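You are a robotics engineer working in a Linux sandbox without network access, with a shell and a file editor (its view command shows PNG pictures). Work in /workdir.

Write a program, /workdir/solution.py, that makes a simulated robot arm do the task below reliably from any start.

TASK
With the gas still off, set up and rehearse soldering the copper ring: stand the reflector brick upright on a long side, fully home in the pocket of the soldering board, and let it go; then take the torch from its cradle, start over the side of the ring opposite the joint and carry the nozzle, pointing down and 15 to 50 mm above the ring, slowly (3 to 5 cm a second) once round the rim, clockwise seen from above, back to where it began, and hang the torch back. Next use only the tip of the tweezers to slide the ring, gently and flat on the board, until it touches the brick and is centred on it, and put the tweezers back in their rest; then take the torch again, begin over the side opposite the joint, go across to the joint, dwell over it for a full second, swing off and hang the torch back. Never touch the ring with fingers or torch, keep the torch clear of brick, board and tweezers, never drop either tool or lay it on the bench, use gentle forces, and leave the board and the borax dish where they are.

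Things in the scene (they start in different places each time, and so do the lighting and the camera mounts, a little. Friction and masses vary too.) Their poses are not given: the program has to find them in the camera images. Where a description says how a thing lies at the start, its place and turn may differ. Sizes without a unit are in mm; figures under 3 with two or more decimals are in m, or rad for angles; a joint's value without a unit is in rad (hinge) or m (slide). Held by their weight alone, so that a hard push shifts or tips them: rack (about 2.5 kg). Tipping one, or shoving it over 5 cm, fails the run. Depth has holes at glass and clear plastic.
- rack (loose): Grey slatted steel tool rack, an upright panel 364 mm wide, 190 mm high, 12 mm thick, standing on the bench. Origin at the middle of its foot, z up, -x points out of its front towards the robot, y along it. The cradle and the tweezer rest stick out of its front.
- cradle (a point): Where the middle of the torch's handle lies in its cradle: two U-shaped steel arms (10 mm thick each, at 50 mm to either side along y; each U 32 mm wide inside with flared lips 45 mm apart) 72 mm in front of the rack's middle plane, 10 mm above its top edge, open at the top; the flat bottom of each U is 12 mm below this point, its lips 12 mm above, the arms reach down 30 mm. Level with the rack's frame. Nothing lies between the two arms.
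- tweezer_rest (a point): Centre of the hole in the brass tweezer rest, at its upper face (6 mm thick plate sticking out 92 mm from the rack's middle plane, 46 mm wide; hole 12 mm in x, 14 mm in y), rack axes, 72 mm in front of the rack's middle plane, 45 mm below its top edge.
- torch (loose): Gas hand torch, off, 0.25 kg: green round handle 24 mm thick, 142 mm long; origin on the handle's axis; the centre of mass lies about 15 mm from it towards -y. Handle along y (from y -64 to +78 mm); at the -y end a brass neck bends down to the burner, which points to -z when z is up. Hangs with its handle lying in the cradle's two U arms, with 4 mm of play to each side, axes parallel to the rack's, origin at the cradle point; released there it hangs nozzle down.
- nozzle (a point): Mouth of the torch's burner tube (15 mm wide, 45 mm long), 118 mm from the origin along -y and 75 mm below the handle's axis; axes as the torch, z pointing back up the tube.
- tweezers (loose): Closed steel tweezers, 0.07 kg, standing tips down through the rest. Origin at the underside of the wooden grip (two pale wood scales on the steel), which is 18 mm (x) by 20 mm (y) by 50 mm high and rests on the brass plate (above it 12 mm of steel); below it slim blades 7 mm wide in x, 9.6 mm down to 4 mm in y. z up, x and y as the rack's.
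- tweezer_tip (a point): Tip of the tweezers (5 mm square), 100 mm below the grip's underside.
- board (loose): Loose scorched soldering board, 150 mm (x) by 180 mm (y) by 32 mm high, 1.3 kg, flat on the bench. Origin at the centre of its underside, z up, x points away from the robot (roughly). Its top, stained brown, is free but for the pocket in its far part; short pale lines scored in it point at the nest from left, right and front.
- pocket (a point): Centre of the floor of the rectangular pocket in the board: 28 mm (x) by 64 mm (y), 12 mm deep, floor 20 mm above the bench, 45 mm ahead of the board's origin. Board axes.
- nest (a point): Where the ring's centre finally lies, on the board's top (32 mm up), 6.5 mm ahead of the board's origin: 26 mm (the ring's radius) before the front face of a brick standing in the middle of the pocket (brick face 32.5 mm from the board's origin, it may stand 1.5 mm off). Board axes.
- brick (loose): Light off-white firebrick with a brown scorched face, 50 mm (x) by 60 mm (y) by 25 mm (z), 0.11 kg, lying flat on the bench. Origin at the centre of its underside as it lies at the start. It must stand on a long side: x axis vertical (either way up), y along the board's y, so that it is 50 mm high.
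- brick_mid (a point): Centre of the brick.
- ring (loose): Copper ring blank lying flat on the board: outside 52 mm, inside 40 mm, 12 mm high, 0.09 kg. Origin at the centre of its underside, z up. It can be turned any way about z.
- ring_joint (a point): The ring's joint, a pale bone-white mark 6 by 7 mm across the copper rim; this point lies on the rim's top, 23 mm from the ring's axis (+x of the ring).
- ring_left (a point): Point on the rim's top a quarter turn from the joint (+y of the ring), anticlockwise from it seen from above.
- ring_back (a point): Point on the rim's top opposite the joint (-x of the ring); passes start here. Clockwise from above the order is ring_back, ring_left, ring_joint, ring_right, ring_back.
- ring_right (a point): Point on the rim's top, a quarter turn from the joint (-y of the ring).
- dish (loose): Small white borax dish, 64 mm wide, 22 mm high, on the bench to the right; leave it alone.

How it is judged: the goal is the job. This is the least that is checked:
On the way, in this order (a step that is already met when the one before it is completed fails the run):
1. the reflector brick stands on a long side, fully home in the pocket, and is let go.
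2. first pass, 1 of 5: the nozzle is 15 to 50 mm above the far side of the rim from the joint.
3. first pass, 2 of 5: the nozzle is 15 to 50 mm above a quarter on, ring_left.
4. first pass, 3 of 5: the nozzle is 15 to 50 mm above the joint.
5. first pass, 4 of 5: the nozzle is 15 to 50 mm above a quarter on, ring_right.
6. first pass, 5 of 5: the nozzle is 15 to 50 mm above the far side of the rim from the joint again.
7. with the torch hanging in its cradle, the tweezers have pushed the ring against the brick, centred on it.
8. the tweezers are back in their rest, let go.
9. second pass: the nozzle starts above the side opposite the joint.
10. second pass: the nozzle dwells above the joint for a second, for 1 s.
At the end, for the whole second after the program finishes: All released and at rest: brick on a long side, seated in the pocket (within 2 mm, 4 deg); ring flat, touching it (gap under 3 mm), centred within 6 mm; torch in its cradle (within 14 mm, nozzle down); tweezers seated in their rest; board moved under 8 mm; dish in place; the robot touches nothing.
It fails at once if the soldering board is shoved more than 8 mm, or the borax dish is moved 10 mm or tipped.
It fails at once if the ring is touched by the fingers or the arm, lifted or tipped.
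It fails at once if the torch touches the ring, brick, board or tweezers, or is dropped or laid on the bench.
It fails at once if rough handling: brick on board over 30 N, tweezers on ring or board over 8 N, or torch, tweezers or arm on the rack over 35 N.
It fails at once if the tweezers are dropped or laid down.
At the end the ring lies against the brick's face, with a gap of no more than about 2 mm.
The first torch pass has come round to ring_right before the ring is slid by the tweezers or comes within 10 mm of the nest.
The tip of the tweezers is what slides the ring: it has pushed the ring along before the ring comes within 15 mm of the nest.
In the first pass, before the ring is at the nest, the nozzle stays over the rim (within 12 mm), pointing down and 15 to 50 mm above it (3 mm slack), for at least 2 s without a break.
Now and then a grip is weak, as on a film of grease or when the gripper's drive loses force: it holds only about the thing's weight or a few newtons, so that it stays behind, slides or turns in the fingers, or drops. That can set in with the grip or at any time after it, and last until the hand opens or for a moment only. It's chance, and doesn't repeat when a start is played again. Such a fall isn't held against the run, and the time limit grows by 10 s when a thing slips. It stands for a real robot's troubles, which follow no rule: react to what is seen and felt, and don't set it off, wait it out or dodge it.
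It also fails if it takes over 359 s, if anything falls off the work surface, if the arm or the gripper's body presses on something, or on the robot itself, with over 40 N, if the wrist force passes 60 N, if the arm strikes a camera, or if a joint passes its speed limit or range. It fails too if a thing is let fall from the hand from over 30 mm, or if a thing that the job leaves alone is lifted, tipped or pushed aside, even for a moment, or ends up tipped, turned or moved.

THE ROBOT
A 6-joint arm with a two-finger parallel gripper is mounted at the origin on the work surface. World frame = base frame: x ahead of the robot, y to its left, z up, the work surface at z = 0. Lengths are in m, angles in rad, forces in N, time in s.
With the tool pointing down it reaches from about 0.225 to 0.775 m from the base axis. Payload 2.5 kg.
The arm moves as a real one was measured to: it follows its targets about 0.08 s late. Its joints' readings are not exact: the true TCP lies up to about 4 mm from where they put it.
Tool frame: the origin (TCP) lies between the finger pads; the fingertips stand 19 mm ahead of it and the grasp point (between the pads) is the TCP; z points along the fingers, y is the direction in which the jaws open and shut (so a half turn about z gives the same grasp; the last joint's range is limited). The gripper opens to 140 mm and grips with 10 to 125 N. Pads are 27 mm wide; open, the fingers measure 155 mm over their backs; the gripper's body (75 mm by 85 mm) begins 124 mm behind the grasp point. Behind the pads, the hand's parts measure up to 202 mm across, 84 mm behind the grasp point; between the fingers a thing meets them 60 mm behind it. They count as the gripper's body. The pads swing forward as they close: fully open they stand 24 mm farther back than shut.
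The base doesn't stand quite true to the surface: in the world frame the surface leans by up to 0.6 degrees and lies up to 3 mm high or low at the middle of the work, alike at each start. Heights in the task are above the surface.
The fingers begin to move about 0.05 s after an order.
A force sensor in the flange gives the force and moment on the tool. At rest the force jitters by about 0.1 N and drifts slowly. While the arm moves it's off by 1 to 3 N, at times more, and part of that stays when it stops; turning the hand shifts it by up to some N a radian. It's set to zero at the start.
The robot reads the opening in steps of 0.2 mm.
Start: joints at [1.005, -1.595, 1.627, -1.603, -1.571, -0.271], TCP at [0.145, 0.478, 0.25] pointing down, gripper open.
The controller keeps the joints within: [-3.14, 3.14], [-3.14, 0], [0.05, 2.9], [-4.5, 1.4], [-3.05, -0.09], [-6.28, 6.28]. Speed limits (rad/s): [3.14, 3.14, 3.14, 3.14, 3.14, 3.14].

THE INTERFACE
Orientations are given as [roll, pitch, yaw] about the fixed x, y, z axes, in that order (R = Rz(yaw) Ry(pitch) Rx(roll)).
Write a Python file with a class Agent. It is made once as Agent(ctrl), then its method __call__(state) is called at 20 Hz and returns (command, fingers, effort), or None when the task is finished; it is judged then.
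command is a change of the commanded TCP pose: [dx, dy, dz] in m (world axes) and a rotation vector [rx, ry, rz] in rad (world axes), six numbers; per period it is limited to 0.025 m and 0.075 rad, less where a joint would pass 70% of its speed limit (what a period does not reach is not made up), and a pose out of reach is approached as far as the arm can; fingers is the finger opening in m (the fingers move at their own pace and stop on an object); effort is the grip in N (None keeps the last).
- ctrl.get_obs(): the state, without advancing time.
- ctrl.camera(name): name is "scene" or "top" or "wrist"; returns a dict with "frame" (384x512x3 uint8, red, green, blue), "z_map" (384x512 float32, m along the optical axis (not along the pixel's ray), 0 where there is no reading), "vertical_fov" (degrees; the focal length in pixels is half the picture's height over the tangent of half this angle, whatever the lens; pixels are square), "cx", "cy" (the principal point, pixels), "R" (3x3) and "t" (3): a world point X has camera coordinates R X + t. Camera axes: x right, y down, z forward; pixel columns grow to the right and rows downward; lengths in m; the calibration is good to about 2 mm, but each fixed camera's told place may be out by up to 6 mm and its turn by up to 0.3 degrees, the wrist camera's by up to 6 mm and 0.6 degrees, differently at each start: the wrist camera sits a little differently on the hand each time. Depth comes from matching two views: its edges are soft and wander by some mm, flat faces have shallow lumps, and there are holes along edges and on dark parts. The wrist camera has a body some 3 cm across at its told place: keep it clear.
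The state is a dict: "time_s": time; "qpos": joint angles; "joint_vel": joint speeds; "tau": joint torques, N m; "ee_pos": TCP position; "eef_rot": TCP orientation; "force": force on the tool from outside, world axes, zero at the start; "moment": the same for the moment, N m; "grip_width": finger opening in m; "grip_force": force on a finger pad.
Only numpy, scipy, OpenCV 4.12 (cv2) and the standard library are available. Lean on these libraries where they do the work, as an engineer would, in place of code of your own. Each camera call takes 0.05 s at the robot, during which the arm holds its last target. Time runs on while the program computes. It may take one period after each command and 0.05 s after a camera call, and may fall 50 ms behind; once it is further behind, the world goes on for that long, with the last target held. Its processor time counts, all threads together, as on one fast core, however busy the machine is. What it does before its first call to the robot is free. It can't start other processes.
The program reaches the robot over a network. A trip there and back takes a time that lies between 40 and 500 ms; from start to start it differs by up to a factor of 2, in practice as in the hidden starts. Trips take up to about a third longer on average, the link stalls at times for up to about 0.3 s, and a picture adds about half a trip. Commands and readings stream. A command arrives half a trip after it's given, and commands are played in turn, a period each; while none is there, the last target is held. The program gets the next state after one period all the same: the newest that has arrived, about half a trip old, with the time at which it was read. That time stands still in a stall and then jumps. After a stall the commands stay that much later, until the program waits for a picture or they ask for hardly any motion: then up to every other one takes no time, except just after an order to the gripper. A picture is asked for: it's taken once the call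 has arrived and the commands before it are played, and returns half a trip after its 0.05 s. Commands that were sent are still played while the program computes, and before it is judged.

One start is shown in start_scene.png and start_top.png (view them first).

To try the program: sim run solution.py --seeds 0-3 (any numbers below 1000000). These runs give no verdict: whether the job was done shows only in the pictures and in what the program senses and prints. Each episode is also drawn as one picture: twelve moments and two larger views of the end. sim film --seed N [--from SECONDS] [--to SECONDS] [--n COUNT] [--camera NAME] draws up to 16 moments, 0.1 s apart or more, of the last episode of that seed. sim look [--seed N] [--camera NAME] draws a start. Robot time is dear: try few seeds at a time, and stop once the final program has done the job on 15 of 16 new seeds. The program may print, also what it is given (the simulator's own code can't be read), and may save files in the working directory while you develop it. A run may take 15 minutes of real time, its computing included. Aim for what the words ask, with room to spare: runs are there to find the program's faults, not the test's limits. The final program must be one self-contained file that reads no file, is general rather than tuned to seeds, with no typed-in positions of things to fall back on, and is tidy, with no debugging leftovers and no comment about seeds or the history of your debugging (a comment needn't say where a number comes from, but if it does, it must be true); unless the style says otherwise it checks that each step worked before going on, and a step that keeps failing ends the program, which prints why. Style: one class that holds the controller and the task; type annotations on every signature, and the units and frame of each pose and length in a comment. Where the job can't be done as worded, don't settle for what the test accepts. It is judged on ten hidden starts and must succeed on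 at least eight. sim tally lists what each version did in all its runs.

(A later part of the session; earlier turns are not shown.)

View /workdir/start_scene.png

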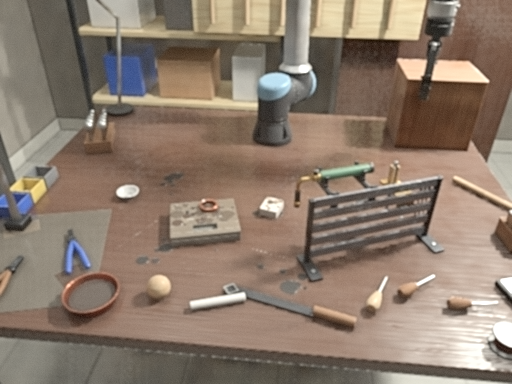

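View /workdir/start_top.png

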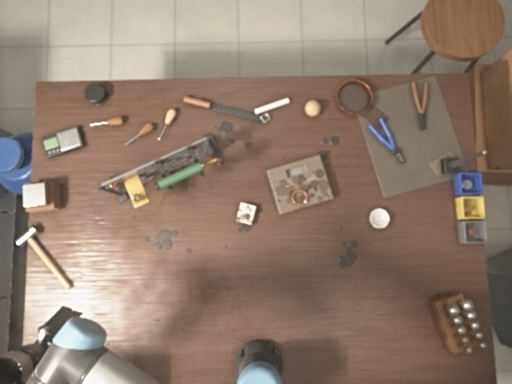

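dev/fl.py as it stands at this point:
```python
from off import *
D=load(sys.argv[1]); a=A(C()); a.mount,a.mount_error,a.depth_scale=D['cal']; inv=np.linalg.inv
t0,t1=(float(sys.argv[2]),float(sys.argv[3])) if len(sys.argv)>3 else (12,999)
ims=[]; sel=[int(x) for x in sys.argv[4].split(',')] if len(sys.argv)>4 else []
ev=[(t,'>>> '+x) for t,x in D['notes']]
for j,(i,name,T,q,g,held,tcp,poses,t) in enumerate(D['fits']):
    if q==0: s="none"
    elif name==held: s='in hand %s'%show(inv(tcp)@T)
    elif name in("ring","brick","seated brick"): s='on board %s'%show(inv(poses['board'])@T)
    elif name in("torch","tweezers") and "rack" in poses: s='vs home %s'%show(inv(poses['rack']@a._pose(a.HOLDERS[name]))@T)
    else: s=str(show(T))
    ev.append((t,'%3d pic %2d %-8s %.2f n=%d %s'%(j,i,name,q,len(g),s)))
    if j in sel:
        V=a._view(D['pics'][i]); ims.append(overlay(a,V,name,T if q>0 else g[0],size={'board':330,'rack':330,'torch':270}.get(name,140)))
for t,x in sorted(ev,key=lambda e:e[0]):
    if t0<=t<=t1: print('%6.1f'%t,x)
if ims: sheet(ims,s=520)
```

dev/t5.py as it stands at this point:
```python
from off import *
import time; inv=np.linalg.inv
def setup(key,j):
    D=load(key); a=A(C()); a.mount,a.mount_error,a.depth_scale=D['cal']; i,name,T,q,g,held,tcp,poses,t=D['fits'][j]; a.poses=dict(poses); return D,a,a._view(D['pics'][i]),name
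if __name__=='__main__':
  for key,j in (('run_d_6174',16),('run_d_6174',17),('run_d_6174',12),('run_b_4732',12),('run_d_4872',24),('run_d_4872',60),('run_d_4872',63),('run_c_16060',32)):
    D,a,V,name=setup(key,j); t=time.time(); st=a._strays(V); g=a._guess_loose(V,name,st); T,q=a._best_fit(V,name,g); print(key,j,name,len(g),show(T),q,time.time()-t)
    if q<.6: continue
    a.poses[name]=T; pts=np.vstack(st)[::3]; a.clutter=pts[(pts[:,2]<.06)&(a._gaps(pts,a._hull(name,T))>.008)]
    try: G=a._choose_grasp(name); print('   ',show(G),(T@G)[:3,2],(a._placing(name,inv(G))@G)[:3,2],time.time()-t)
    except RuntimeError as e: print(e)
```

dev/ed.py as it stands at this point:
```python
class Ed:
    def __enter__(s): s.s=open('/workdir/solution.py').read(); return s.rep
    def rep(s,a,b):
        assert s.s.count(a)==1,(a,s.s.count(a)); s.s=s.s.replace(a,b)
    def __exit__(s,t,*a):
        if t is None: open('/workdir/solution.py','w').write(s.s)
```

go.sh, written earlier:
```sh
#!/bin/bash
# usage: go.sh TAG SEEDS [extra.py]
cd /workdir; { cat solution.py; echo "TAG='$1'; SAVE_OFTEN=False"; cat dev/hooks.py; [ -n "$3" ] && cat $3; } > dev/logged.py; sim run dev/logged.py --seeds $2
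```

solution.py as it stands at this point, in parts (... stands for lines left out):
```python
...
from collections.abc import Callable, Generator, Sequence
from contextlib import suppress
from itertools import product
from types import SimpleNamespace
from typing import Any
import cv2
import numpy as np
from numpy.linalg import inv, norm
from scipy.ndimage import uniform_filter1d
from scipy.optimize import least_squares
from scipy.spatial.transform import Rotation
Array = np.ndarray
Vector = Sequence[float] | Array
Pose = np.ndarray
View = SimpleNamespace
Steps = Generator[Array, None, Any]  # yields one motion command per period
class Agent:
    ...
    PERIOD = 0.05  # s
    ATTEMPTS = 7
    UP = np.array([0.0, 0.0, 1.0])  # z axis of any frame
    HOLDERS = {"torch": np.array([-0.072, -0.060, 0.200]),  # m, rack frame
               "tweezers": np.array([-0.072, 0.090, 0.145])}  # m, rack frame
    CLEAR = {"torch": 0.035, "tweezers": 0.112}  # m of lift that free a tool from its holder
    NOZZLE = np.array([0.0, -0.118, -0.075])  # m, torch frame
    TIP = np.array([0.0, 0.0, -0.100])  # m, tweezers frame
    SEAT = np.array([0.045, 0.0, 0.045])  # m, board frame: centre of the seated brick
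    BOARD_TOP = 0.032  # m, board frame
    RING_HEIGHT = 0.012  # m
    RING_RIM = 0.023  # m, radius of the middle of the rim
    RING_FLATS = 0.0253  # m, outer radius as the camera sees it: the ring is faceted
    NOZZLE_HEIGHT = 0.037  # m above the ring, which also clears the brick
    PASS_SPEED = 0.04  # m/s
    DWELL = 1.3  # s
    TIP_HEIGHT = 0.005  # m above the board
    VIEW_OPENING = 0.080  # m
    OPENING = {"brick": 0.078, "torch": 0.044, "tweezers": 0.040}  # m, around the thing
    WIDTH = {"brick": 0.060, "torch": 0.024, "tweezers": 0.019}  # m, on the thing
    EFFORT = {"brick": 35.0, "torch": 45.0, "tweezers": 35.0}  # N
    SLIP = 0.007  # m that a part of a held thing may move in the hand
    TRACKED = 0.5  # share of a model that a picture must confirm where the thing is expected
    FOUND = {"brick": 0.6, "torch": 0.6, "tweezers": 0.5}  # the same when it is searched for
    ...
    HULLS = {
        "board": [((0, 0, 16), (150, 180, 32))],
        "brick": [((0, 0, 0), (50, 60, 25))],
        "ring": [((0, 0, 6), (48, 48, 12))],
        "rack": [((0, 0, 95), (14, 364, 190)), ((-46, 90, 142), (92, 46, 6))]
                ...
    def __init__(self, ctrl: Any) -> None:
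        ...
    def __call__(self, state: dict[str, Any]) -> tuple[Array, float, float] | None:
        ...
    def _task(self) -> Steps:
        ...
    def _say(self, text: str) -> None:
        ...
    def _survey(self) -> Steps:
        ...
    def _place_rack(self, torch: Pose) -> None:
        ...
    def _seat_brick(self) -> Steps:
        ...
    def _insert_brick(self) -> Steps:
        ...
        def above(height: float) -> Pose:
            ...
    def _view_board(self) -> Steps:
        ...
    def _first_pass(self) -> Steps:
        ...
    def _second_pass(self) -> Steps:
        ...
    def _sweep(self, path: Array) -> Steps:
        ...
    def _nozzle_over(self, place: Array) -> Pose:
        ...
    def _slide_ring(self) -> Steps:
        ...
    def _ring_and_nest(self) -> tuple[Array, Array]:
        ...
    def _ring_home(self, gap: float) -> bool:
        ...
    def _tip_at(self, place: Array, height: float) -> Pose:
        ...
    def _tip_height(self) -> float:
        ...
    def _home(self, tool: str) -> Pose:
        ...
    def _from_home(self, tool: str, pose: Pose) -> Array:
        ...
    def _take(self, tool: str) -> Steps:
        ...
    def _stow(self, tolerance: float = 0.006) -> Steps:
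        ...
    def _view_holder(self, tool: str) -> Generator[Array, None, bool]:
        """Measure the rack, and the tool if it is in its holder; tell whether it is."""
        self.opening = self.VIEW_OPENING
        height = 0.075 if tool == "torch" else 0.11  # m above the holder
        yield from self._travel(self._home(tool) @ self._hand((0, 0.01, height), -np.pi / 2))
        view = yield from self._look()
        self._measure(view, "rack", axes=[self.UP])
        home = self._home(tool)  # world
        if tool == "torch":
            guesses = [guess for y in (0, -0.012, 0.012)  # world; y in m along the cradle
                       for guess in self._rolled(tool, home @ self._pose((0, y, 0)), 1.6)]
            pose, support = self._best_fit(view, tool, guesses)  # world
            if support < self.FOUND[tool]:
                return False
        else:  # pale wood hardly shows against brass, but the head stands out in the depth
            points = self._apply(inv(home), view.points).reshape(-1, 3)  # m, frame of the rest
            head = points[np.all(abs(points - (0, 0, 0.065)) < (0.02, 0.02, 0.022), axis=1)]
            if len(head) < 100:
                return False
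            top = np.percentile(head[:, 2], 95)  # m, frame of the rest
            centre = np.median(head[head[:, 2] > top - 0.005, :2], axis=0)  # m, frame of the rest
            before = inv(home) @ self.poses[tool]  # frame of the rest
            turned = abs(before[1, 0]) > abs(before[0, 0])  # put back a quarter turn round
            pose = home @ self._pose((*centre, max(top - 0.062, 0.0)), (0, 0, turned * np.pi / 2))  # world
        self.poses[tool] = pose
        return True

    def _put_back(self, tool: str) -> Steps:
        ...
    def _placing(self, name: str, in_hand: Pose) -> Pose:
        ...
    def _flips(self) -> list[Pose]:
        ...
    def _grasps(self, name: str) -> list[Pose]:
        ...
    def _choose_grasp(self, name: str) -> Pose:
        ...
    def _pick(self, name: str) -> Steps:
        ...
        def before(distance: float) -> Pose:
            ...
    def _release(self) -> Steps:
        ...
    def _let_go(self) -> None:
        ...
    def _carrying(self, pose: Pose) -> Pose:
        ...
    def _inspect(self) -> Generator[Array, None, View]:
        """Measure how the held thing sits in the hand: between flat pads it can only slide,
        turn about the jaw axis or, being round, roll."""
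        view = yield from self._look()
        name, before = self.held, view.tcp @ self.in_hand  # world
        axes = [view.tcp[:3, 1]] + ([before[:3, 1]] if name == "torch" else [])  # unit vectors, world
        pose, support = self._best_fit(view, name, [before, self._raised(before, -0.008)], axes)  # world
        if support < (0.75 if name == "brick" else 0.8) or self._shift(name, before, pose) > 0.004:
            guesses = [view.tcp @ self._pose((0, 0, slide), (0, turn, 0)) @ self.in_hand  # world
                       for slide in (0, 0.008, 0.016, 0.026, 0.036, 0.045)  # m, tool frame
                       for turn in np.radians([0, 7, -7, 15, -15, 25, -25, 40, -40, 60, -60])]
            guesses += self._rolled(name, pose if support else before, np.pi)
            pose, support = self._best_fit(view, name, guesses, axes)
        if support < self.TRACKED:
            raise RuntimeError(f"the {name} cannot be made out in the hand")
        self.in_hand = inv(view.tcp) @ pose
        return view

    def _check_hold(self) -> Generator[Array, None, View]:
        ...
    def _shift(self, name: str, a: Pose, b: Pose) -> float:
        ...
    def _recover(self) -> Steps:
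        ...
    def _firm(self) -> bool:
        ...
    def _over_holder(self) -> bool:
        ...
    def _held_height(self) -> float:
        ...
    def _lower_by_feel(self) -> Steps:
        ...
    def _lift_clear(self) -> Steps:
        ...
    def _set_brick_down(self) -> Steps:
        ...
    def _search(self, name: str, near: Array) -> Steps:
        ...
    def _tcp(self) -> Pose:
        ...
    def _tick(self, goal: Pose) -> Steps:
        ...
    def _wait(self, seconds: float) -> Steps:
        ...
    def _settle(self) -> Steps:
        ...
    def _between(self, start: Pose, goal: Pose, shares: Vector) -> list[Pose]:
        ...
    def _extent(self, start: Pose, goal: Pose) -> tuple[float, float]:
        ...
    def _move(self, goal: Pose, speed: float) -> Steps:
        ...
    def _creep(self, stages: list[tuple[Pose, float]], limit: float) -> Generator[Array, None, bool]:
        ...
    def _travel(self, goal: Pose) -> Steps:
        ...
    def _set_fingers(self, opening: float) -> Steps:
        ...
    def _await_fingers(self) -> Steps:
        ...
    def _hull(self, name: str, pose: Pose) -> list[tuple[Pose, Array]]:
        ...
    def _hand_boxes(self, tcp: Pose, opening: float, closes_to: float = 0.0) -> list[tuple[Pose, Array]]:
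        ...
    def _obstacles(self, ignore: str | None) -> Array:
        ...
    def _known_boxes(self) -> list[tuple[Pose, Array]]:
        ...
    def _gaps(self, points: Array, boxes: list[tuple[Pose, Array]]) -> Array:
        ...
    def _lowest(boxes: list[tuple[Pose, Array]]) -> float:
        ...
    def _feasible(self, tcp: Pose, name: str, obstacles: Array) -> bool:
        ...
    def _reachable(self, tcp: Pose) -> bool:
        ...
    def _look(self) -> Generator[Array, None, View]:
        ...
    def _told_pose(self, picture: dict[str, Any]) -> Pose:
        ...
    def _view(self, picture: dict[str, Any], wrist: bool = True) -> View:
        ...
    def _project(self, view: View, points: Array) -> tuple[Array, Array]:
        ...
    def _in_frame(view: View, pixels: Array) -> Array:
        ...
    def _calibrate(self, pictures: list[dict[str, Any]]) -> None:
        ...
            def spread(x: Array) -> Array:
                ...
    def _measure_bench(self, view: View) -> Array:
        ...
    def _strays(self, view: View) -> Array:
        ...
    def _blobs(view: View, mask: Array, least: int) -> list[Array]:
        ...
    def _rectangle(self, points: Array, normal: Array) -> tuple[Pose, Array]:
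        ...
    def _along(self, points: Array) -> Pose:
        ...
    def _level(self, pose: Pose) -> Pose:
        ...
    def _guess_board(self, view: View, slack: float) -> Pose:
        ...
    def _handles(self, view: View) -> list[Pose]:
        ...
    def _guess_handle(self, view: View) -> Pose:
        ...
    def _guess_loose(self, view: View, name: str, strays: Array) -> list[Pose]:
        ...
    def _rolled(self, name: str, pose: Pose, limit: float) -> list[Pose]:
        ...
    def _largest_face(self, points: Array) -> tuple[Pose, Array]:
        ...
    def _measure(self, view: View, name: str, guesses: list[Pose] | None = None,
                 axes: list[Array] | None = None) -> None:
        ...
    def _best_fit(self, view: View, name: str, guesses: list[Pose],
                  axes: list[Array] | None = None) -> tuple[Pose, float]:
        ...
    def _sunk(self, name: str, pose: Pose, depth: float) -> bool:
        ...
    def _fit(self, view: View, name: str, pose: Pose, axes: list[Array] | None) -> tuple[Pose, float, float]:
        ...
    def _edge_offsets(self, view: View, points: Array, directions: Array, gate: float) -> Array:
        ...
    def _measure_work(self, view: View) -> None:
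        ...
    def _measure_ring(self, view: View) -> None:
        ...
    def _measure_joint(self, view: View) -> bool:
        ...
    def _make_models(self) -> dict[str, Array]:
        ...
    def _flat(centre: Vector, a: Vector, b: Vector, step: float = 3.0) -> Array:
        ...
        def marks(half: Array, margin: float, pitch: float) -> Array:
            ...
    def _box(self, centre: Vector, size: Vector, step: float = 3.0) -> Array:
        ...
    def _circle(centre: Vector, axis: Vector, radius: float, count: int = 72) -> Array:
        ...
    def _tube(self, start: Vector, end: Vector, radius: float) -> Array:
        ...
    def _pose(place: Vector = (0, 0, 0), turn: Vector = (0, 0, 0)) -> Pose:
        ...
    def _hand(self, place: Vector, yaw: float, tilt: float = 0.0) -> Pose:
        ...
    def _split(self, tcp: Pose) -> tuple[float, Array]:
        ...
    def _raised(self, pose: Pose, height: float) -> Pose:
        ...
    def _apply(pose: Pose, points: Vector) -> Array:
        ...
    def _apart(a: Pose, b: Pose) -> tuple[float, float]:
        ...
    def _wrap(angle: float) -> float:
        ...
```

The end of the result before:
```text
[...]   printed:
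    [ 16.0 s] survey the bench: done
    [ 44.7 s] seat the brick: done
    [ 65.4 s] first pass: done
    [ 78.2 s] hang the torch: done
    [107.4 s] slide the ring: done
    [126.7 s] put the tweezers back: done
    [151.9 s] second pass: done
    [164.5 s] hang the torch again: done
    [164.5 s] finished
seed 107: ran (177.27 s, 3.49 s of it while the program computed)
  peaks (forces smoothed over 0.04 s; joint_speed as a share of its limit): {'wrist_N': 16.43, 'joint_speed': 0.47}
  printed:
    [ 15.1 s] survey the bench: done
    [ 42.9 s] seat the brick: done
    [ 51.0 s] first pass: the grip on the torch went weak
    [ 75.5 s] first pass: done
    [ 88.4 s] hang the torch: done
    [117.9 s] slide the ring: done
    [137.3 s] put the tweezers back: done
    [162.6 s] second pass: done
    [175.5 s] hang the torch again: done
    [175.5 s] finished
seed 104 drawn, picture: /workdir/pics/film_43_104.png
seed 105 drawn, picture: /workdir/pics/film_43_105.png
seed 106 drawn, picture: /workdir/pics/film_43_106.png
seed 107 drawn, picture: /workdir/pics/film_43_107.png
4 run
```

```bash
cd /workdir; sim film --seed 104 --from 54 --to 94 --n 16 --camera wrist
```

```text
picture: /workdir/pics/part_2_104.png
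```

View /workdir/pics/part_2_104.png

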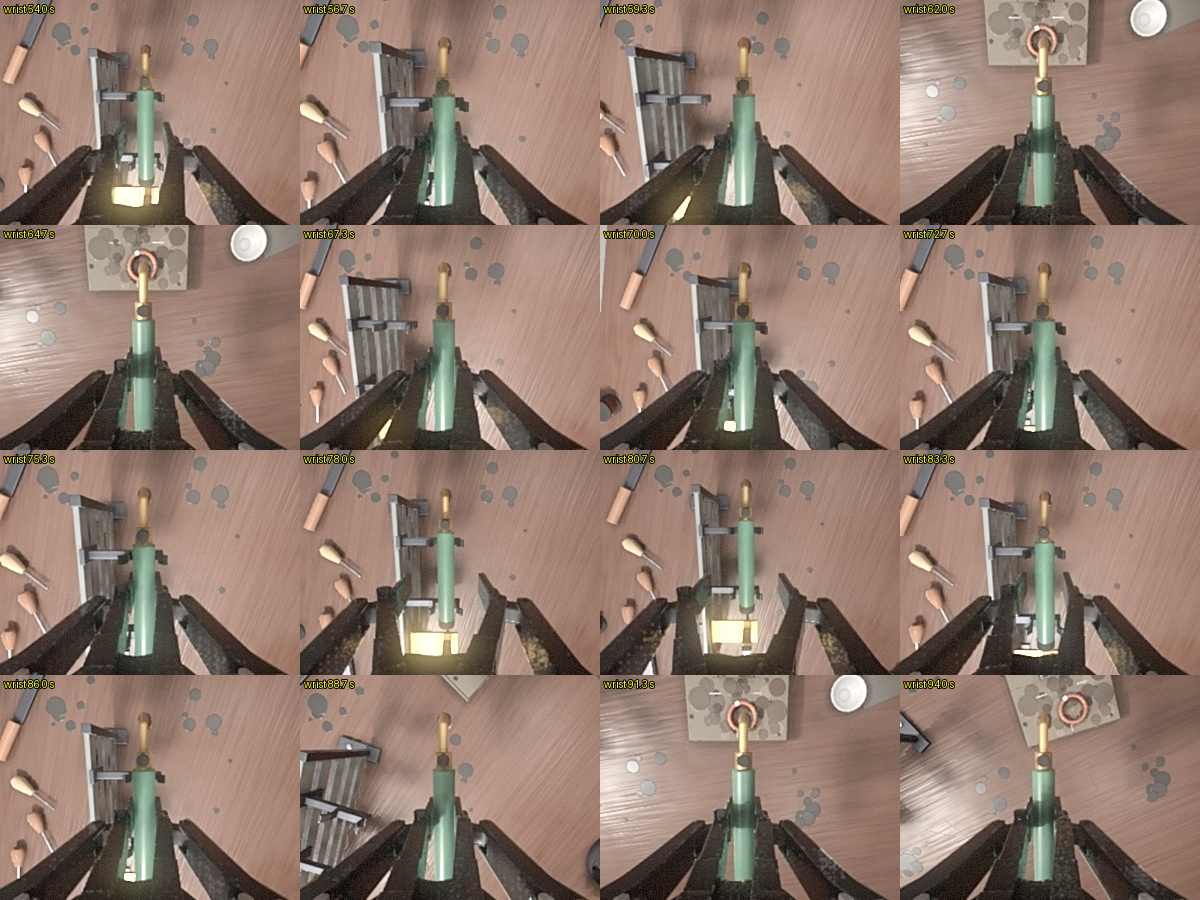

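```bash
cd /workdir/dev && cat > stop.py <<'E'

_Logged=Agent
class Agent(_Logged):
    def _say(s,t):
        super()._say(t)
        if t=='first pass: done' or s.state['time_s']>85: s.steps=iter(())
E
cd ..; dev/go.sh i 104 dev/stop.py; cd dev; K=$(basename $(ls ../data/run_i_*.pkl) .pkl); python fl.py $K 50 125
```

```text
seed 104: ran (94.77 s, 5.39 s of it while the program computed)
  peaks (forces smoothed over 0.04 s; joint_speed as a share of its limit): {'wrist_N': 12.41, 'joint_speed': 0.47}
  printed:
    key 13264
    [ 17.1 s] survey the bench: done
    [ 47.9 s] seat the brick: done
    [ 63.4 s] first pass: the torch moved in the hand
    [ 92.3 s] first pass: the torch moved in the hand
seed 104 drawn, picture: /workdir/pics/film_44_104.png
1 run
  52.2  21 pic 11 rack     0.76 n=1 [583.98 278.38   1.42   0.12   0.55  15.66]
  52.2  22 pic 11 torch    0.77 n=33 vs home [ 0.71  3.55  0.55 -0.21 -0.71 -0.17]
  58.2  23 pic 12 torch    0.89 n=2 in hand [ -15.15    0.02   -3.42 -179.88   -0.56  -90.  ]
  58.2  24 pic 12 torch    0.89 n=87 in hand [ -15.15    0.02   -3.42 -179.88   -0.56  -90.  ]
  63.4 >>> first pass: the torch moved in the hand
  63.4  25 pic 13 torch    0.89 n=2 in hand [ -16.07   -0.18   -3.52 -179.69   -6.69  -90.03]
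  63.4  26 pic 13 torch    0.89 n=87 in hand [ -16.07   -0.18   -3.52 -179.69   -6.69  -90.03]
  65.2  27 pic 14 torch    0.91 n=2 in hand [ -16.04   -0.21   -3.55 -179.84   -6.91  -90.01]
  70.4  28 pic 15 torch    0.89 n=2 in hand [ -15.49    0.     -3.46 -179.76   -0.72  -89.99]
  70.4  29 pic 15 torch    0.89 n=87 in hand [ -15.49    0.     -3.46 -179.76   -0.72  -89.99]
  70.4  30 pic 15 rack     0.79 n=1 [583.73 279.08   1.52   0.12   0.55  15.6 ]
  80.3  31 pic 16 rack     0.79 n=1 [584.11 278.44   1.42   0.12   0.55  15.6 ]
  80.3  32 pic 16 torch    0.78 n=33 vs home [-0.38  0.18  0.68 -0.07 -0.2  -0.09]
  81.9  33 pic 17 rack     0.77 n=1 [584.13 278.4    1.42   0.12   0.55  15.6 ]
  81.9  34 pic 17 torch    0.78 n=33 vs home [-0.35  0.68  0.68 -0.15 -0.6  -0.16]
  87.8  35 pic 18 torch    0.90 n=2 in hand [-14.82  -0.06  -7.44 179.77  -0.38 -90.  ]
  92.3 >>> first pass: the torch moved in the hand
  92.3  36 pic 19 torch    0.90 n=2 in hand [-15.72  -0.09  -7.52 179.92  -6.49 -89.98]
  92.3  37 pic 19 torch    0.90 n=87 in hand [-15.72  -0.09  -7.52 179.92  -6.49 -89.98]
```

```bash
cd /workdir/dev && cat > t11.py <<'E'
from t5 import *
import glob,os
R=[];H=[]
for f in sorted(glob.glob('../data/run_[b-i]*.pkl')):
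    key=os.path.basename(f)[:-4]; D=load(key); a=A(C()); a.mount,a.mount_error,a.depth_scale=D['cal']; seen=set()
    for j,(i,name,T,q,g,held,tcp,poses,t) in enumerate(D['fits']):
        if name!='torch' or i in seen or q<.7 or t<25: continue
        a.poses=dict(poses); V=a._view(D['pics'][i]); seen.add(i)
        if held==name:
            r=show(inv(tcp)@T)[4]
            if abs(r)>10: continue
            T0=T@a._pose(turn=(0,0,0)); T0=T@a._pose(turn=(0,-np.radians(r)*np.sign((inv(tcp)@T@a._pose(turn=(0,.01,0)))[0,0]*0+1)*1,0))
            if abs(show(inv(tcp)@T0)[4])>.3: T0=T@a._pose(turn=(0,np.radians(r),0))
            ax=[tcp[:3,1]]; out=R
        else:
            h=a._home('torch'); d=(inv(h)@T)[:3,3]
            if np.linalg.norm(d)>.03: continue
            T0=h@a._pose(d); ax=[h[:3,0],h[:3,2]]; out=H
        F=[a._fit(V,name,T0@a._pose(turn=(0,k*.15,0)),ax) for k in (0,1,-1,2,-2,4,-4,8,-8)]
        sc=np.array([x[2] for x in F]); out.append(np.r_[F[0][1],sc[0],sc[1:].max()/sc[0],max(x[1] for x in F[1:3]),max(x[1] for x in F[3:5]),max(x[1] for x in F[5:7]),max(x[1] for x in F[7:])])
        if out[-1][2]>.95: print(key,j,held,out[-1])
for X in (R,H): X=np.array(X); print(len(X)); print(np.percentile(X,[0,10,50,90,100],axis=0))
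K=os.path.basename(glob.glob('../data/run_i_*')[0])[:-4]; D,a,V,name=setup(K,25); D2,a2,V2,_=setup(K,23)
sheet([overlay(a,V,'torch',D['fits'][25][2],size=160),overlay(a,V,'torch',D['fits'][25][4][0],size=160)],n=2)
E
python t11.py
```

```text
run_b_150 23 torch [  0.86 222.94   1.08   0.85   0.77   0.73   0.71]
run_b_4872 22 None [  0.76 201.49   1.05   0.76   0.7    0.69   0.67]
run_c_16060 26 torch [  0.87 256.14   1.     0.89   0.79   0.74   0.73]
run_d_19534 22 None [  0.79 250.63   0.95   0.74   0.72   0.71   0.67]
run_d_19534 29 None [  0.8  229.32   1.15   0.77   0.73   0.7    0.69]
run_d_19534 62 None [  0.74 187.03   1.15   0.73   0.71   0.68   0.67]
run_d_4872 23 torch [  0.86 278.3    1.09   0.91   0.78   0.78   0.75]
run_d_4872 24 None [  0.82 202.38   1.3    0.84   0.85   0.86   0.83]
run_d_4872 29 None [  0.8  258.97   0.96   0.76   0.73   0.71   0.67]
run_d_4872 30 torch [  0.84 269.48   0.99   0.84   0.8    0.78   0.75]
run_d_4872 42 torch [  0.87 280.24   1.02   0.9    0.76   0.75   0.76]
run_e_19534 31 None [  0.77 210.06   1.18   0.76   0.72   0.68   0.68]
run_f_150 39 torch [  0.89 251.67   0.98   0.85   0.78   0.75   0.71]
run_f_19534 22 None [  0.76 232.66   1.07   0.75   0.7    0.71   0.7 ]
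run_f_6174 24 torch [  0.85 268.42   1.03   0.89   0.79   0.73   0.75]
run_g_19534 29 None [  0.78 242.63   1.03   0.74   0.72   0.71   0.67]
run_h_7791 23 torch [  0.85 273.35   0.99   0.88   0.78   0.75   0.72]
run_h_7791 25 torch [  0.87 270.95   1.03   0.9    0.8    0.76   0.73]
run_h_7791 26 torch [  0.86 282.78   1.     0.88   0.78   0.74   0.75]
116
[[  0.84 222.94   0.59   0.65   0.7    0.7    0.7 ]
 [  0.85 263.7    0.72   0.81   0.76   0.73   0.71]
 [  0.87 286.48   0.82   0.87   0.78   0.75   0.73]
 [  0.9  308.11   0.93   0.9    0.82   0.76   0.75]
 [  0.91 339.77   1.09   0.92   0.85   0.78   0.76]]
66
[[  0.74 187.03   0.47   0.72   0.69   0.66   0.64]
 [  0.76 205.47   0.6    0.73   0.7    0.67   0.65]
 [  0.79 245.13   0.76   0.75   0.72   0.69   0.68]
 [  0.81 286.37   1.     0.78   0.74   0.72   0.7 ]
 [  0.83 324.76   1.3    0.84   0.85   0.86   0.83]]
```

```bash
cd /workdir/dev && python - <<'E'
from ed import Ed
with Ed() as rep:
    rep('''        """Measure how the held thing sits in the hand: between flat pads it can only slide,
        turn about the jaw axis or, being round, roll."""''','''        """Measure how the held thing sits in the hand: between flat pads it can only slide, turn about
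        the jaw axis or, being round, roll. Roll hardly shows from above, so it is only tried in steps."""''')
    rep('''        axes = [view.tcp[:3, 1]] + ([before[:3, 1]] if name == "torch" else [])  # unit vectors, world
''','''        axes = [view.tcp[:3, 1]]  # unit vector, world
''')
    rep('''            pose, support = self._best_fit(view, tool, guesses)  # world
            if support < self.FOUND''','''            pose, support = self._best_fit(view, tool, guesses, [home[:3, 0], home[:3, 2]])  # world
            if support < self.FOUND''')
    rep('''            guesses = [guess for y in (0, -0.012, 0.012)  # world; y in m along the cradle
                       for guess in self._rolled(tool, home @ self._pose((0, y, 0)), 1.6)]
            pose, support = self._best_fit(view, tool, guesses, [home[:3, 0], home[:3, 2]])  # world
''','''            axes = [home[:3, 0], home[:3, 2]]  # unit vectors, world
            guesses = [home @ self._pose((0, y, 0)) for y in (0, -0.007, 0.007, -0.015, 0.015)]  # world
            pose = self._best_fit(view, tool, guesses, axes)[0]  # world
            pose, support = self._best_fit(view, tool, self._rolled(tool, pose, 1.6), axes)
''')
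E
cat > t12.py <<'E'
from t5 import *
import glob,os
H=[]
for f in sorted(glob.glob('../data/run_[b-i]*.pkl')):
    key=os.path.basename(f)[:-4]; D=load(key); a=A(C()); a.mount,a.mount_error,a.depth_scale=D['cal']
    for j,(i,name,T,q,g,held,tcp,poses,t) in enumerate(D['fits']):
        if name!='torch' or held or t<25 or 'torch' not in poses or D['fits'][j-1][1]!='rack': continue
        a.poses=dict(poses); V=a._view(D['pics'][i]); home=a._home('torch'); axes=[home[:3,0],home[:3,2]]
        p=a._best_fit(V,name,[home@a._pose((0,y,0)) for y in (0,-.007,.007,-.015,.015)],axes)[0]
        F=[a._fit(V,name,x,axes) for x in a._rolled(name,p,1.6)]
        p,q2=a._best_fit(V,name,a._rolled(name,p,1.6),axes); r=np.r_[q2,max(x[2] for x in F[1:])/F[0][2],show(inv(home)@p)]
        if q2<.7 or abs(r[6])>1 or r[1]>.95 or abs(r[3]-show(inv(home)@T)[1])>1.5: print(key,j,r,'old',q,show(inv(home)@T))
        if q2>.6: H.append(r)
print(len(H)); print(np.percentile(H,[0,10,50,90,100],axis=0))
E
python t12.py
```

```text
65
[[  0.73   0.37  -3.17 -16.9    0.23  -0.41  -0.    -0.55]
 [  0.76   0.45  -0.85  -0.55   0.3   -0.31  -0.    -0.09]
 [  0.79   0.54  -0.36   0.99   0.53  -0.17   0.     0.17]
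 [  0.81   0.64   0.73   3.56   0.75   0.05   0.     0.4 ]
 [  0.83   0.74   1.97   5.88   1.08   0.29   0.     0.7 ]]
```

```bash
cd /workdir; awk 'length>120{print NR": "length}' solution.py; md5sum solution.py; sim run solution.py --seeds 104,108-110
```

```text
1e15dfd64d035c0059d3100143ffaec6  solution.py
seed 104: ran (177.26 s, 1.79 s of it while the program computed)
  peaks (forces smoothed over 0.04 s; joint_speed as a share of its limit): {'wrist_N': 9.64, 'joint_speed': 0.47}
  printed:
    [ 17.2 s] survey the bench: done
    [ 48.0 s] seat the brick: done
    [ 70.1 s] first pass: done
    [ 83.2 s] hang the torch: done
    [114.9 s] slide the ring: done
    [135.6 s] put the tweezers back: done
    [162.1 s] second pass: done
    [175.6 s] hang the torch again: done
    [175.6 s] finished
seed 108: ran (179.99 s, 1.96 s of it while the program computed)
  peaks (forces smoothed over 0.04 s; joint_speed as a share of its limit): {'wrist_N': 13.18, 'joint_speed': 0.44}
  printed:
    [ 16.8 s] survey the bench: done
    [ 45.6 s] seat the brick: done
    [ 67.6 s] first pass: done
    [ 81.3 s] hang the torch: done
    [ 98.1 s] slide the ring: the grip on the tweezers went weak
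    [118.3 s] slide the ring: done
    [138.6 s] put the tweezers back: done
    [165.1 s] second pass: done
    [178.4 s] hang the torch again: done
    [178.4 s] finished
seed 109: ran (175.91 s, 1.91 s of it while the program computed)
  peaks (forces smoothed over 0.04 s; joint_speed as a share of its limit): {'wrist_N': 9.64, 'joint_speed': 0.47}
  printed:
    [ 15.4 s] survey the bench: done
    [ 26.8 s] seat the brick: the grip on the brick went weak
    [ 56.8 s] seat the brick: done
    [ 77.7 s] first pass: done
    [ 90.3 s] hang the torch: done
    [118.5 s] slide the ring: done
    [137.8 s] put the tweezers back: done
    [162.4 s] second pass: done
    [174.2 s] hang the torch again: done
    [174.2 s] finished
seed 110: ran (160.01 s, 2.03 s of it while the program computed)
  peaks (forces smoothed over 0.04 s; joint_speed as a share of its limit): {'wrist_N': 10.18, 'joint_speed': 0.57}
  printed:
    [ 14.8 s] survey the bench: done
    [ 42.6 s] seat the brick: done
    [ 62.0 s] first pass: done
    [ 73.8 s] hang the torch: done
    [ 82.0 s] slide the ring: the grip on the tweezers went weak
    [105.1 s] slide the ring: done
    [123.5 s] put the tweezers back: done
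    [146.6 s] second pass: done
    [158.5 s] hang the torch again: done
    [158.5 s] finished
seed 104 drawn, picture: /workdir/pics/film_48_104.png
seed 108 drawn, picture: /workdir/pics/film_48_108.png
seed 109 drawn, picture: /workdir/pics/film_48_109.png
seed 110 drawn, picture: /workdir/pics/film_48_110.png
4 run
```

```bash
cd /workdir; cat > dev/ends.py <<'E'
import sys,glob,cv2,numpy as np,os
ims=[]
for s in sys.argv[1:]:
    f=max(glob.glob(f'/workdir/pics/film_*_{s}.png'),key=os.path.getmtime); im=cv2.imread(f); w=im[675:,:600]; t=im[675:,600:]
    a=cv2.resize(w[30:450,150:420],(257,400)); b=cv2.resize(t[150:310,270:490],(550,400),interpolation=cv2.INTER_CUBIC); x=np.hstack([a,b]); cv2.putText(x,s,(5,25),0,.9,(0,255,255),2); ims.append(x)
if len(ims)%2: ims.append(ims[0]*0)
cv2.imwrite('/workdir/pics/ends.png',np.vstack([np.hstack(ims[i:i+2]) for i in range(0,len(ims),2)]))
E
python dev/ends.py 104 108 109 110; sim film --seed 108 --from 96.5 --to 104 --n 12 --camera wrist
```

View /workdir/pics/ends.png

```text
picture: /workdir/pics/part_3_108.png
```

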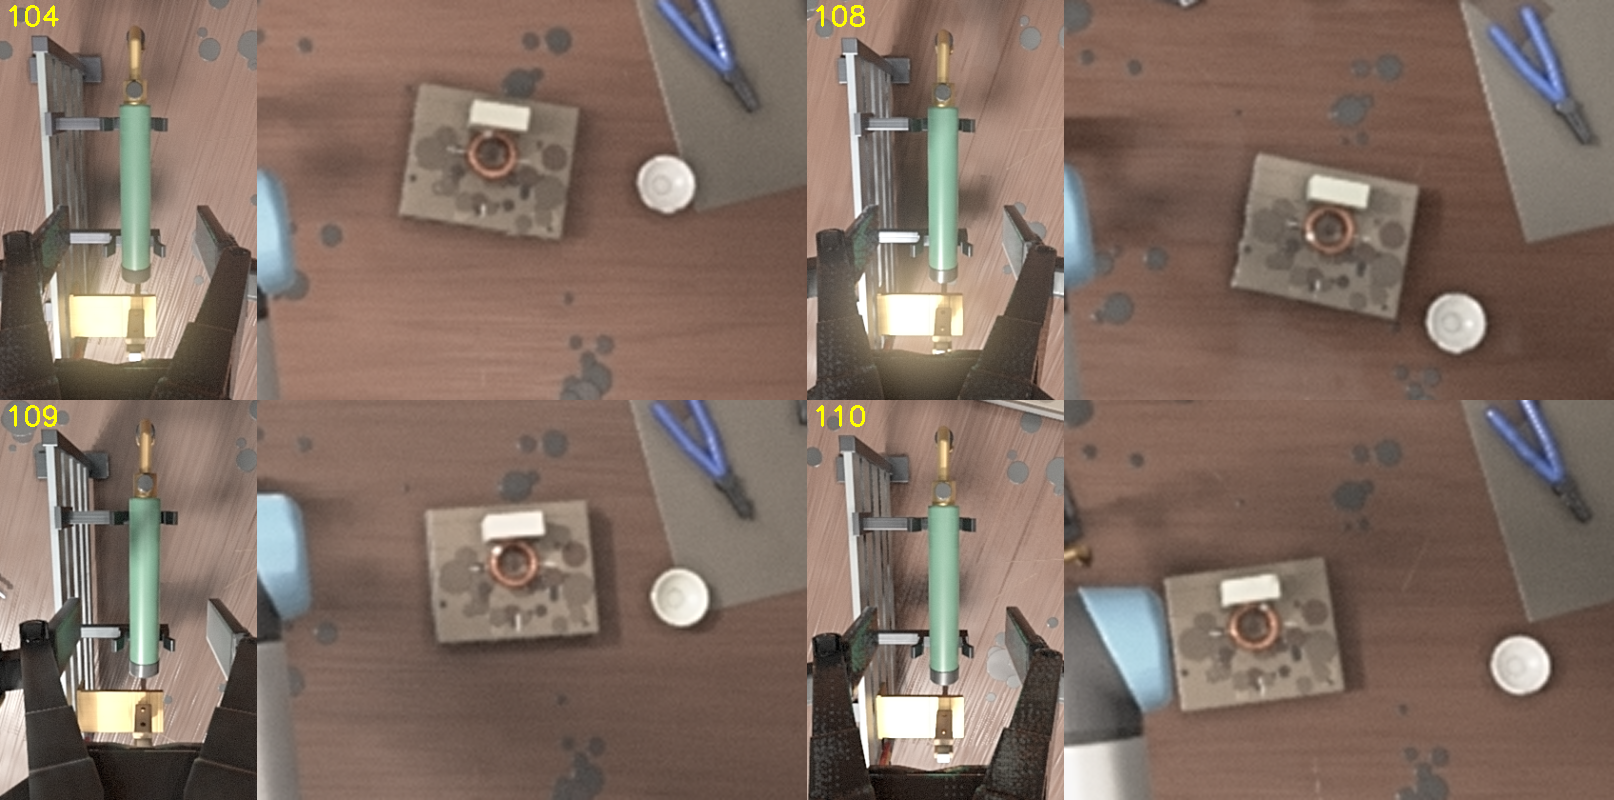

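View /workdir/pics/part_3_108.png

```bash
cd /workdir; sim run solution.py --seeds 111-114; python dev/ends.py 111 112 113 114
```

View /workdir/pics/ends.png

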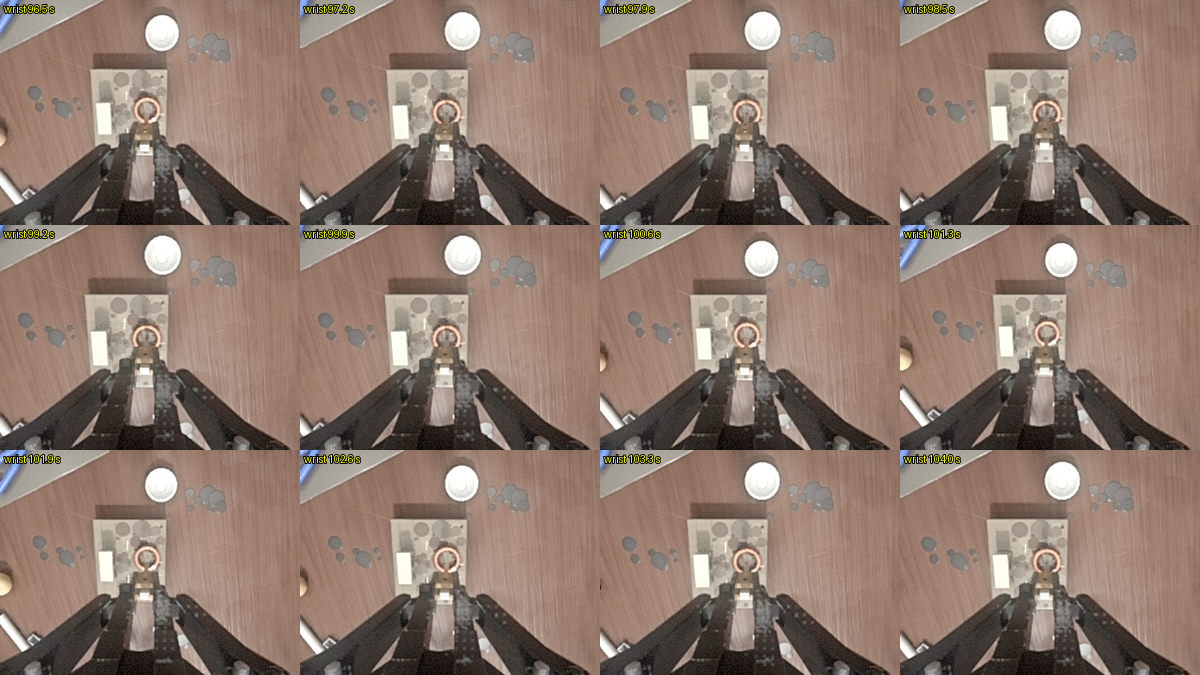

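```text
seed 111: ran (170.21 s, 1.33 s of it while the program computed)
  peaks (forces smoothed over 0.04 s; joint_speed as a share of its limit): {'wrist_N': 10.4, 'joint_speed': 0.56}
  printed:
    [ 16.3 s] survey the bench: done
    [ 45.3 s] seat the brick: done
    [ 66.7 s] first pass: done
    [ 80.0 s] hang the torch: done
    [110.3 s] slide the ring: done
    [129.9 s] put the tweezers back: done
    [155.1 s] second pass: done
    [168.6 s] hang the torch again: done
    [168.6 s] finished
seed 112: ran (189.35 s, 1.93 s of it while the program computed)
  peaks (forces smoothed over 0.04 s; joint_speed as a share of its limit): {'wrist_N': 9.29, 'joint_speed': 0.46}
  printed:
    [ 16.8 s] survey the bench: done
    [ 46.4 s] seat the brick: done
    [ 68.7 s] first pass: done
    [ 82.7 s] hang the torch: done
    [ 89.0 s] slide the ring: the grip on the tweezers went weak
    [126.2 s] slide the ring: done
    [146.9 s] put the tweezers back: done
    [174.3 s] second pass: done
    [187.7 s] hang the torch again: done
    [187.7 s] finished
seed 113: ran (26.77 s, 0.72 s of it while the program computed)
  peaks (forces smoothed over 0.04 s; joint_speed as a share of its limit): {'wrist_N': 3.53, 'joint_speed': 0.37}
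  printed:
    [ 15.1 s] survey the bench: done
    [ 18.3 s] seat the brick: the brick cannot be gripped there
    [ 20.4 s] seat the brick: the brick cannot be gripped there
    [ 21.7 s] seat the brick: the brick cannot be gripped there
    [ 22.6 s] seat the brick: the brick cannot be gripped there
    [ 23.4 s] seat the brick: the brick cannot be gripped there
    [ 24.3 s] seat the brick: the brick cannot be gripped there
    [ 25.2 s] seat the brick: the brick cannot be gripped there
    [ 25.2 s] giving up: 'seat the brick' failed 7 times
seed 114: ran (162.94 s, 1.49 s of it while the program computed)
  peaks (forces smoothed over 0.04 s; joint_speed as a share of its limit): {'wrist_N': 10.24, 'joint_speed': 0.47}
  printed:
    [ 15.3 s] survey the bench: done
    [ 18.7 s] seat the brick: the brick cannot be gripped there
    [ 44.7 s] seat the brick: done
    [ 64.9 s] first pass: done
    [ 77.4 s] hang the torch: done
    [105.6 s] slide the ring: done
    [124.7 s] put the tweezers back: done
    [148.8 s] second pass: done
    [161.3 s] hang the torch again: done
    [161.3 s] finished
seed 111 drawn, picture: /workdir/pics/film_52_111.png
seed 112 drawn, picture: /workdir/pics/film_52_112.png
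seed 113 drawn, picture: /workdir/pics/film_52_113.png
seed 114 drawn, picture: /workdir/pics/film_52_114.png
4 run
```

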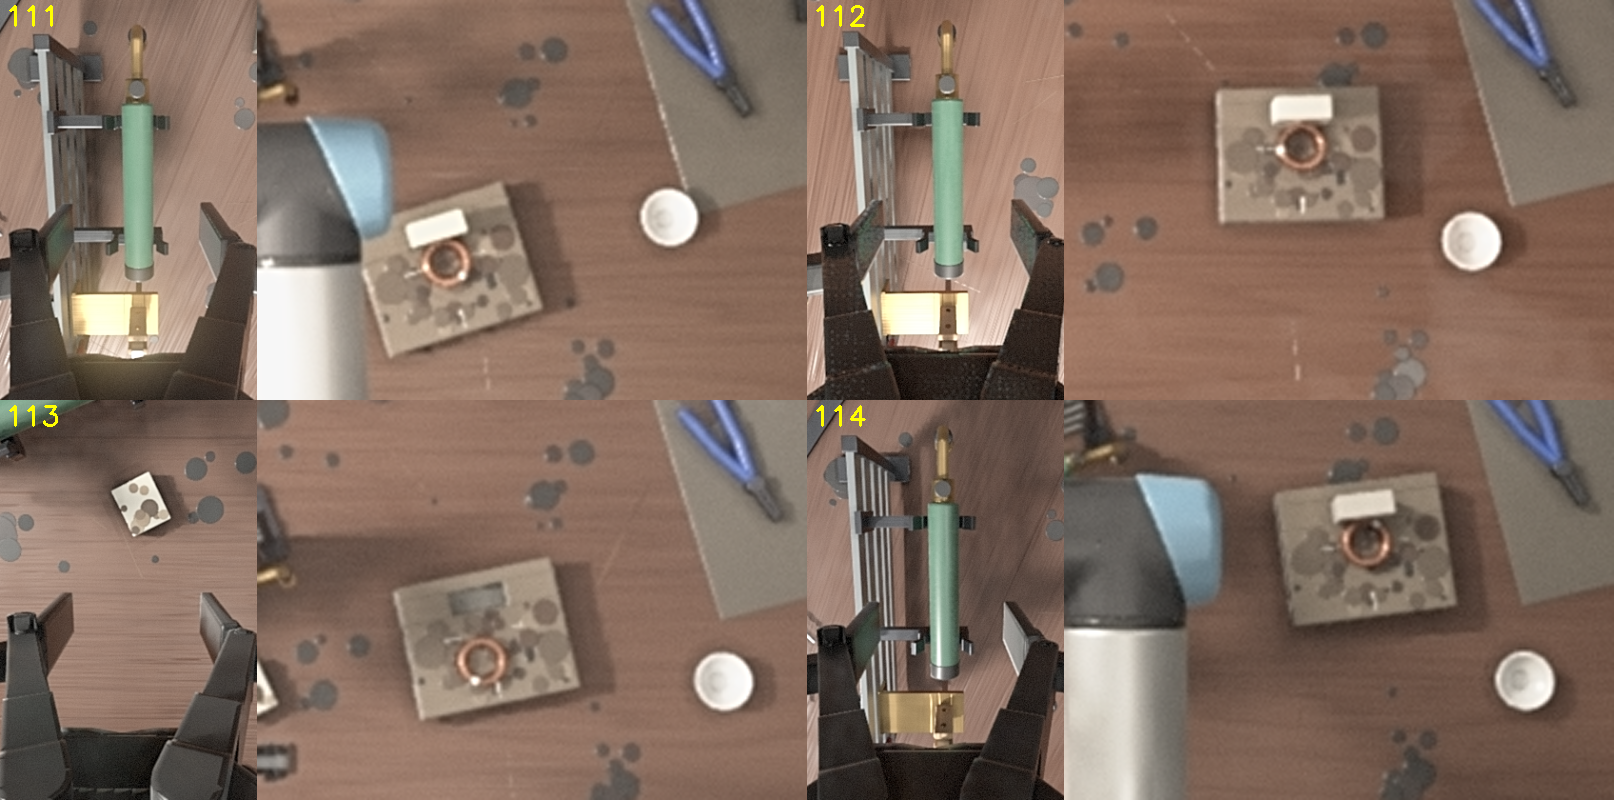

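```bash
cd /workdir/dev && cat > stop.py <<'E'

_Logged=Agent
class Agent(_Logged):
    def _say(s,t):
        super()._say(t)
        if s.state['time_s']>17.5: s.steps=iter(())
E
cd ..; dev/go.sh j 113,114 dev/stop.py; cd dev; cat > t13.py <<'E'
from t5 import *
import glob,os
for f in sorted(glob.glob('../data/run_j*.pkl')):
    key=os.path.basename(f)[:-4]; D=load(key)
    for j,F in enumerate(D['fits']):
        if F[1]!='brick': continue
        D,a,V,name=setup(key,j); st=a._strays(V); T=F[2]; a.poses['brick']=T
        pts=np.vstack(a._blobs(V,st,100))[::3]; a.clutter=pts[(pts[:,2]<.06)&(a._gaps(pts,a._hull(name,T))>.008)]
        print(key,j,show(T),F[3],'board',show(a.poses['board']),'rack',show(a.poses['rack']),'clutter',len(a.clutter))
        for g in a._grasps('brick')[:16]:
            tcp=T@g; way=[tcp,a._raised(tcp,.03)]+[tcp@a._pose((0,0,-b)) for b in (.055,.11)]; B=lambda p:a._hand_boxes(p,.078,.06)
            try: P=a._placing('brick',inv(g)); P='ok'
            except RuntimeError: P='noplace'
            print('  z',tcp[:3,2],'low %.1f'%((a._lowest(B(tcp))-a.bench@(*tcp[:2,3],1))*1000),[a._reachable(p) for p in way[:3]],np.array([a._gaps(a._obstacles('brick'),B(p)).min() for p in way])*1000,np.array([a._gaps(a.clutter,B(p)).min() for p in way])*1000 if len(a.clutter) else '',P)
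E
python t13.py
```

```text
seed 113: ran (19.79 s, 0.6 s of it while the program computed)
  peaks (forces smoothed over 0.04 s; joint_speed as a share of its limit): {'wrist_N': 3.4, 'joint_speed': 0.37}
  printed:
    key 24720
    [ 15.0 s] survey the bench: done
    [ 18.2 s] seat the brick: the brick cannot be gripped there
seed 114: ran (44.19 s, 0.71 s of it while the program computed)
  peaks (forces smoothed over 0.04 s; joint_speed as a share of its limit): {'wrist_N': 6.88, 'joint_speed': 0.39}
  printed:
    key 9722
    [ 15.2 s] survey the bench: done
    [ 42.6 s] seat the brick: done
seed 113 drawn, picture: /workdir/pics/film_54_113.png
seed 114 drawn, picture: /workdir/pics/film_54_114.png
2 run
run_j_24720 12 [435.68 114.61  13.95  -1.07   0.72 -63.68] 0.8679245283018868 board [ 493.04 -155.99    1.82    0.01    0.83   11.46] rack [551.8  248.91   1.75   0.16   0.55  21.07] clutter 0
  z [-0.33  0.64 -0.7 ] low 3.2 [True, True, True] [ -2.26 -14.95  -7.83   8.71]  ok
  z [-0.33  0.64 -0.7 ] low 5.7 [True, True, True] [ -4.02 -15.68  -8.78   6.95]  ok
  z [-0.3   0.63  0.72] low -304.5 [True, True, True] [45.22 24.14 58.48 86.79]  ok
  z [-0.3   0.63  0.72] low -307.0 [True, True, True] [46.99 25.91 60.25 88.56]  ok
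  z [ 0.3  -0.63 -0.72] low 3.4 [True, True, True] [20.71 16.88 -8.01 -3.13]  ok
  z [ 0.3  -0.63 -0.72] low 5.9 [True, True, True] [19.18 15.11 -7.93 -1.36]  ok
  z [ 0.33 -0.64  0.7 ] low -298.3 [True, True, True] [67.68 65.48 73.65 84.55]  ok
  z [ 0.33 -0.64  0.7 ] low -300.8 [True, True, True] [67.68 65.94 74.14 86.32]  ok
  z [-0.27  0.52 -0.81] low 4.6 [True, True, True] [ -7.81 -11.97 -15.86   0.71]  ok
  z [-0.38  0.74 -0.56] low 5.3 [True, True, True] [ 13.83 -10.28  14.31  20.92]  ok
  z [-0.33  0.64 -0.7 ] low 2.6 [True, True, True] [ -3.09 -15.81  -3.94  12.6 ]  ok
  z [-0.42  0.84 -0.33] low -12.6 [True, True, True] [-11.17 -10.58 -19.74  -3.11]  ok
  z [-0.44  0.9   0.01] low -85.2 [True, True, True] [-39.33 -37.8  -38.24 -38.24]  ok
  z [-0.21  0.38 -0.9 ] low 3.2 [True, True, True] [  0.52   0.23 -16.06 -17.83]  noplace
  z [-0.24  0.51  0.83] low -341.9 [True, True, True] [56.64 48.51 72.98 93.44]  ok
  z [-0.35  0.73  0.58] low -260.9 [True, True, True] [22.27  0.76 44.68 67.85]  ok
run_j_9722 12 [434.7   43.55  14.5    1.74  -0.    73.52] 0.8733333333333333 board [ 573.92 -246.71    1.12    0.09    0.8     8.04] rack [649.98 215.47   0.96   0.3    0.37  21.95] clutter 117
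  z [ 0.18  0.68 -0.71] low 2.8 [True, True, True] [69.99 81.18 69.99 81.68] [-6.56  0.76 33.11 88.11] ok
  z [ 0.18  0.68 -0.71] low 5.3 [True, True, True] [71.76 81.58 71.76 81.68] [-8.33  2.53 34.88 89.88] ok
  z [0.22 0.67 0.71] low -301.8 [True, True, True] [77.39 66.48 77.39 89.  ] [ 10.21 -11.    63.76 118.76] ok
  z [0.22 0.67 0.71] low -304.3 [True, True, True] [79.16 66.48 79.16 90.77] [ 11.97  -9.23  65.53 120.53] ok
  z [-0.22 -0.67 -0.71] low 3.0 [True, True, True] [-10.05   1.   -11.12 -10.05] [ 12.33  18.2   52.   107.  ] ok
  z [-0.22 -0.67 -0.71] low 5.5 [True, True, True] [-8.29  1.06 -9.87 -8.29] [ 10.56  19.97  53.77 108.77] ok
  z [-0.18 -0.68  0.71] low -301.6 [True, True, True] [ 87.81  76.69  87.81 100.24] [ 27.65   6.44  82.65 137.65] ok
  z [-0.18 -0.68  0.71] low -304.1 [True, True, True] [ 89.58  76.84  89.58 102.  ] [ 29.41   8.21  84.41 139.41] ok
  z [ 0.14  0.56 -0.82] low 4.3 [True, True, True] [80.67 88.43 86.41 95.52] [-8.57  2.79 33.23 88.23] ok
  z [ 0.22  0.79 -0.57] low 4.9 [True, True, True] [65.27 71.44 65.27 65.3 ] [-6.85  4.41 35.27 90.27] ok
  z [ 0.18  0.68 -0.71] low 2.2 [True, True, True] [66.41 81.58 66.41 78.27] [-2.67  2.5  36.3  91.3 ] ok
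  z [ 0.26  0.9  -0.34] low -10.2 [True, True, True] [32.86 49.01 25.61 25.61] [ 2.39 -1.21 34.05 67.91] ok
  z [0.28 0.96 0.  ] low -82.4 [True, True, True] [36.25 37.03 25.21 25.21] [ 8.17 -5.18 37.79 52.65] ok
  z [ 0.09  0.41 -0.91] low 2.9 [True, True, True] [ 89.79  98.51 100.57 109.  ] [-8.83  2.83 30.65 85.65] ok
  z [0.19 0.54 0.82] low -339.9 [True, True, True] [ 83.62  79.51  91.65 102.5 ] [ 13.73 -10.77  68.73 123.73] ok
  z [0.25 0.78 0.57] low -257.6 [True, True, True] [65.56 54.44 65.56 74.4 ] [ 15.35  -9.21  60.13 115.13] ok
Traceback (most recent call last):
  File "/workdir/dev/t13.py", line 8, in <module>
    pts=np.vstack(a._blobs(V,st,100))[::3]; a.clutter=pts[(pts[:,2]<.06)&(a._gaps(pts,a._hull(name,T))>.008)]
        ~~~~~~~~~^^^^^^^^^^^^^^^^^^^^
ValueError: need at least one array to concatenate
```

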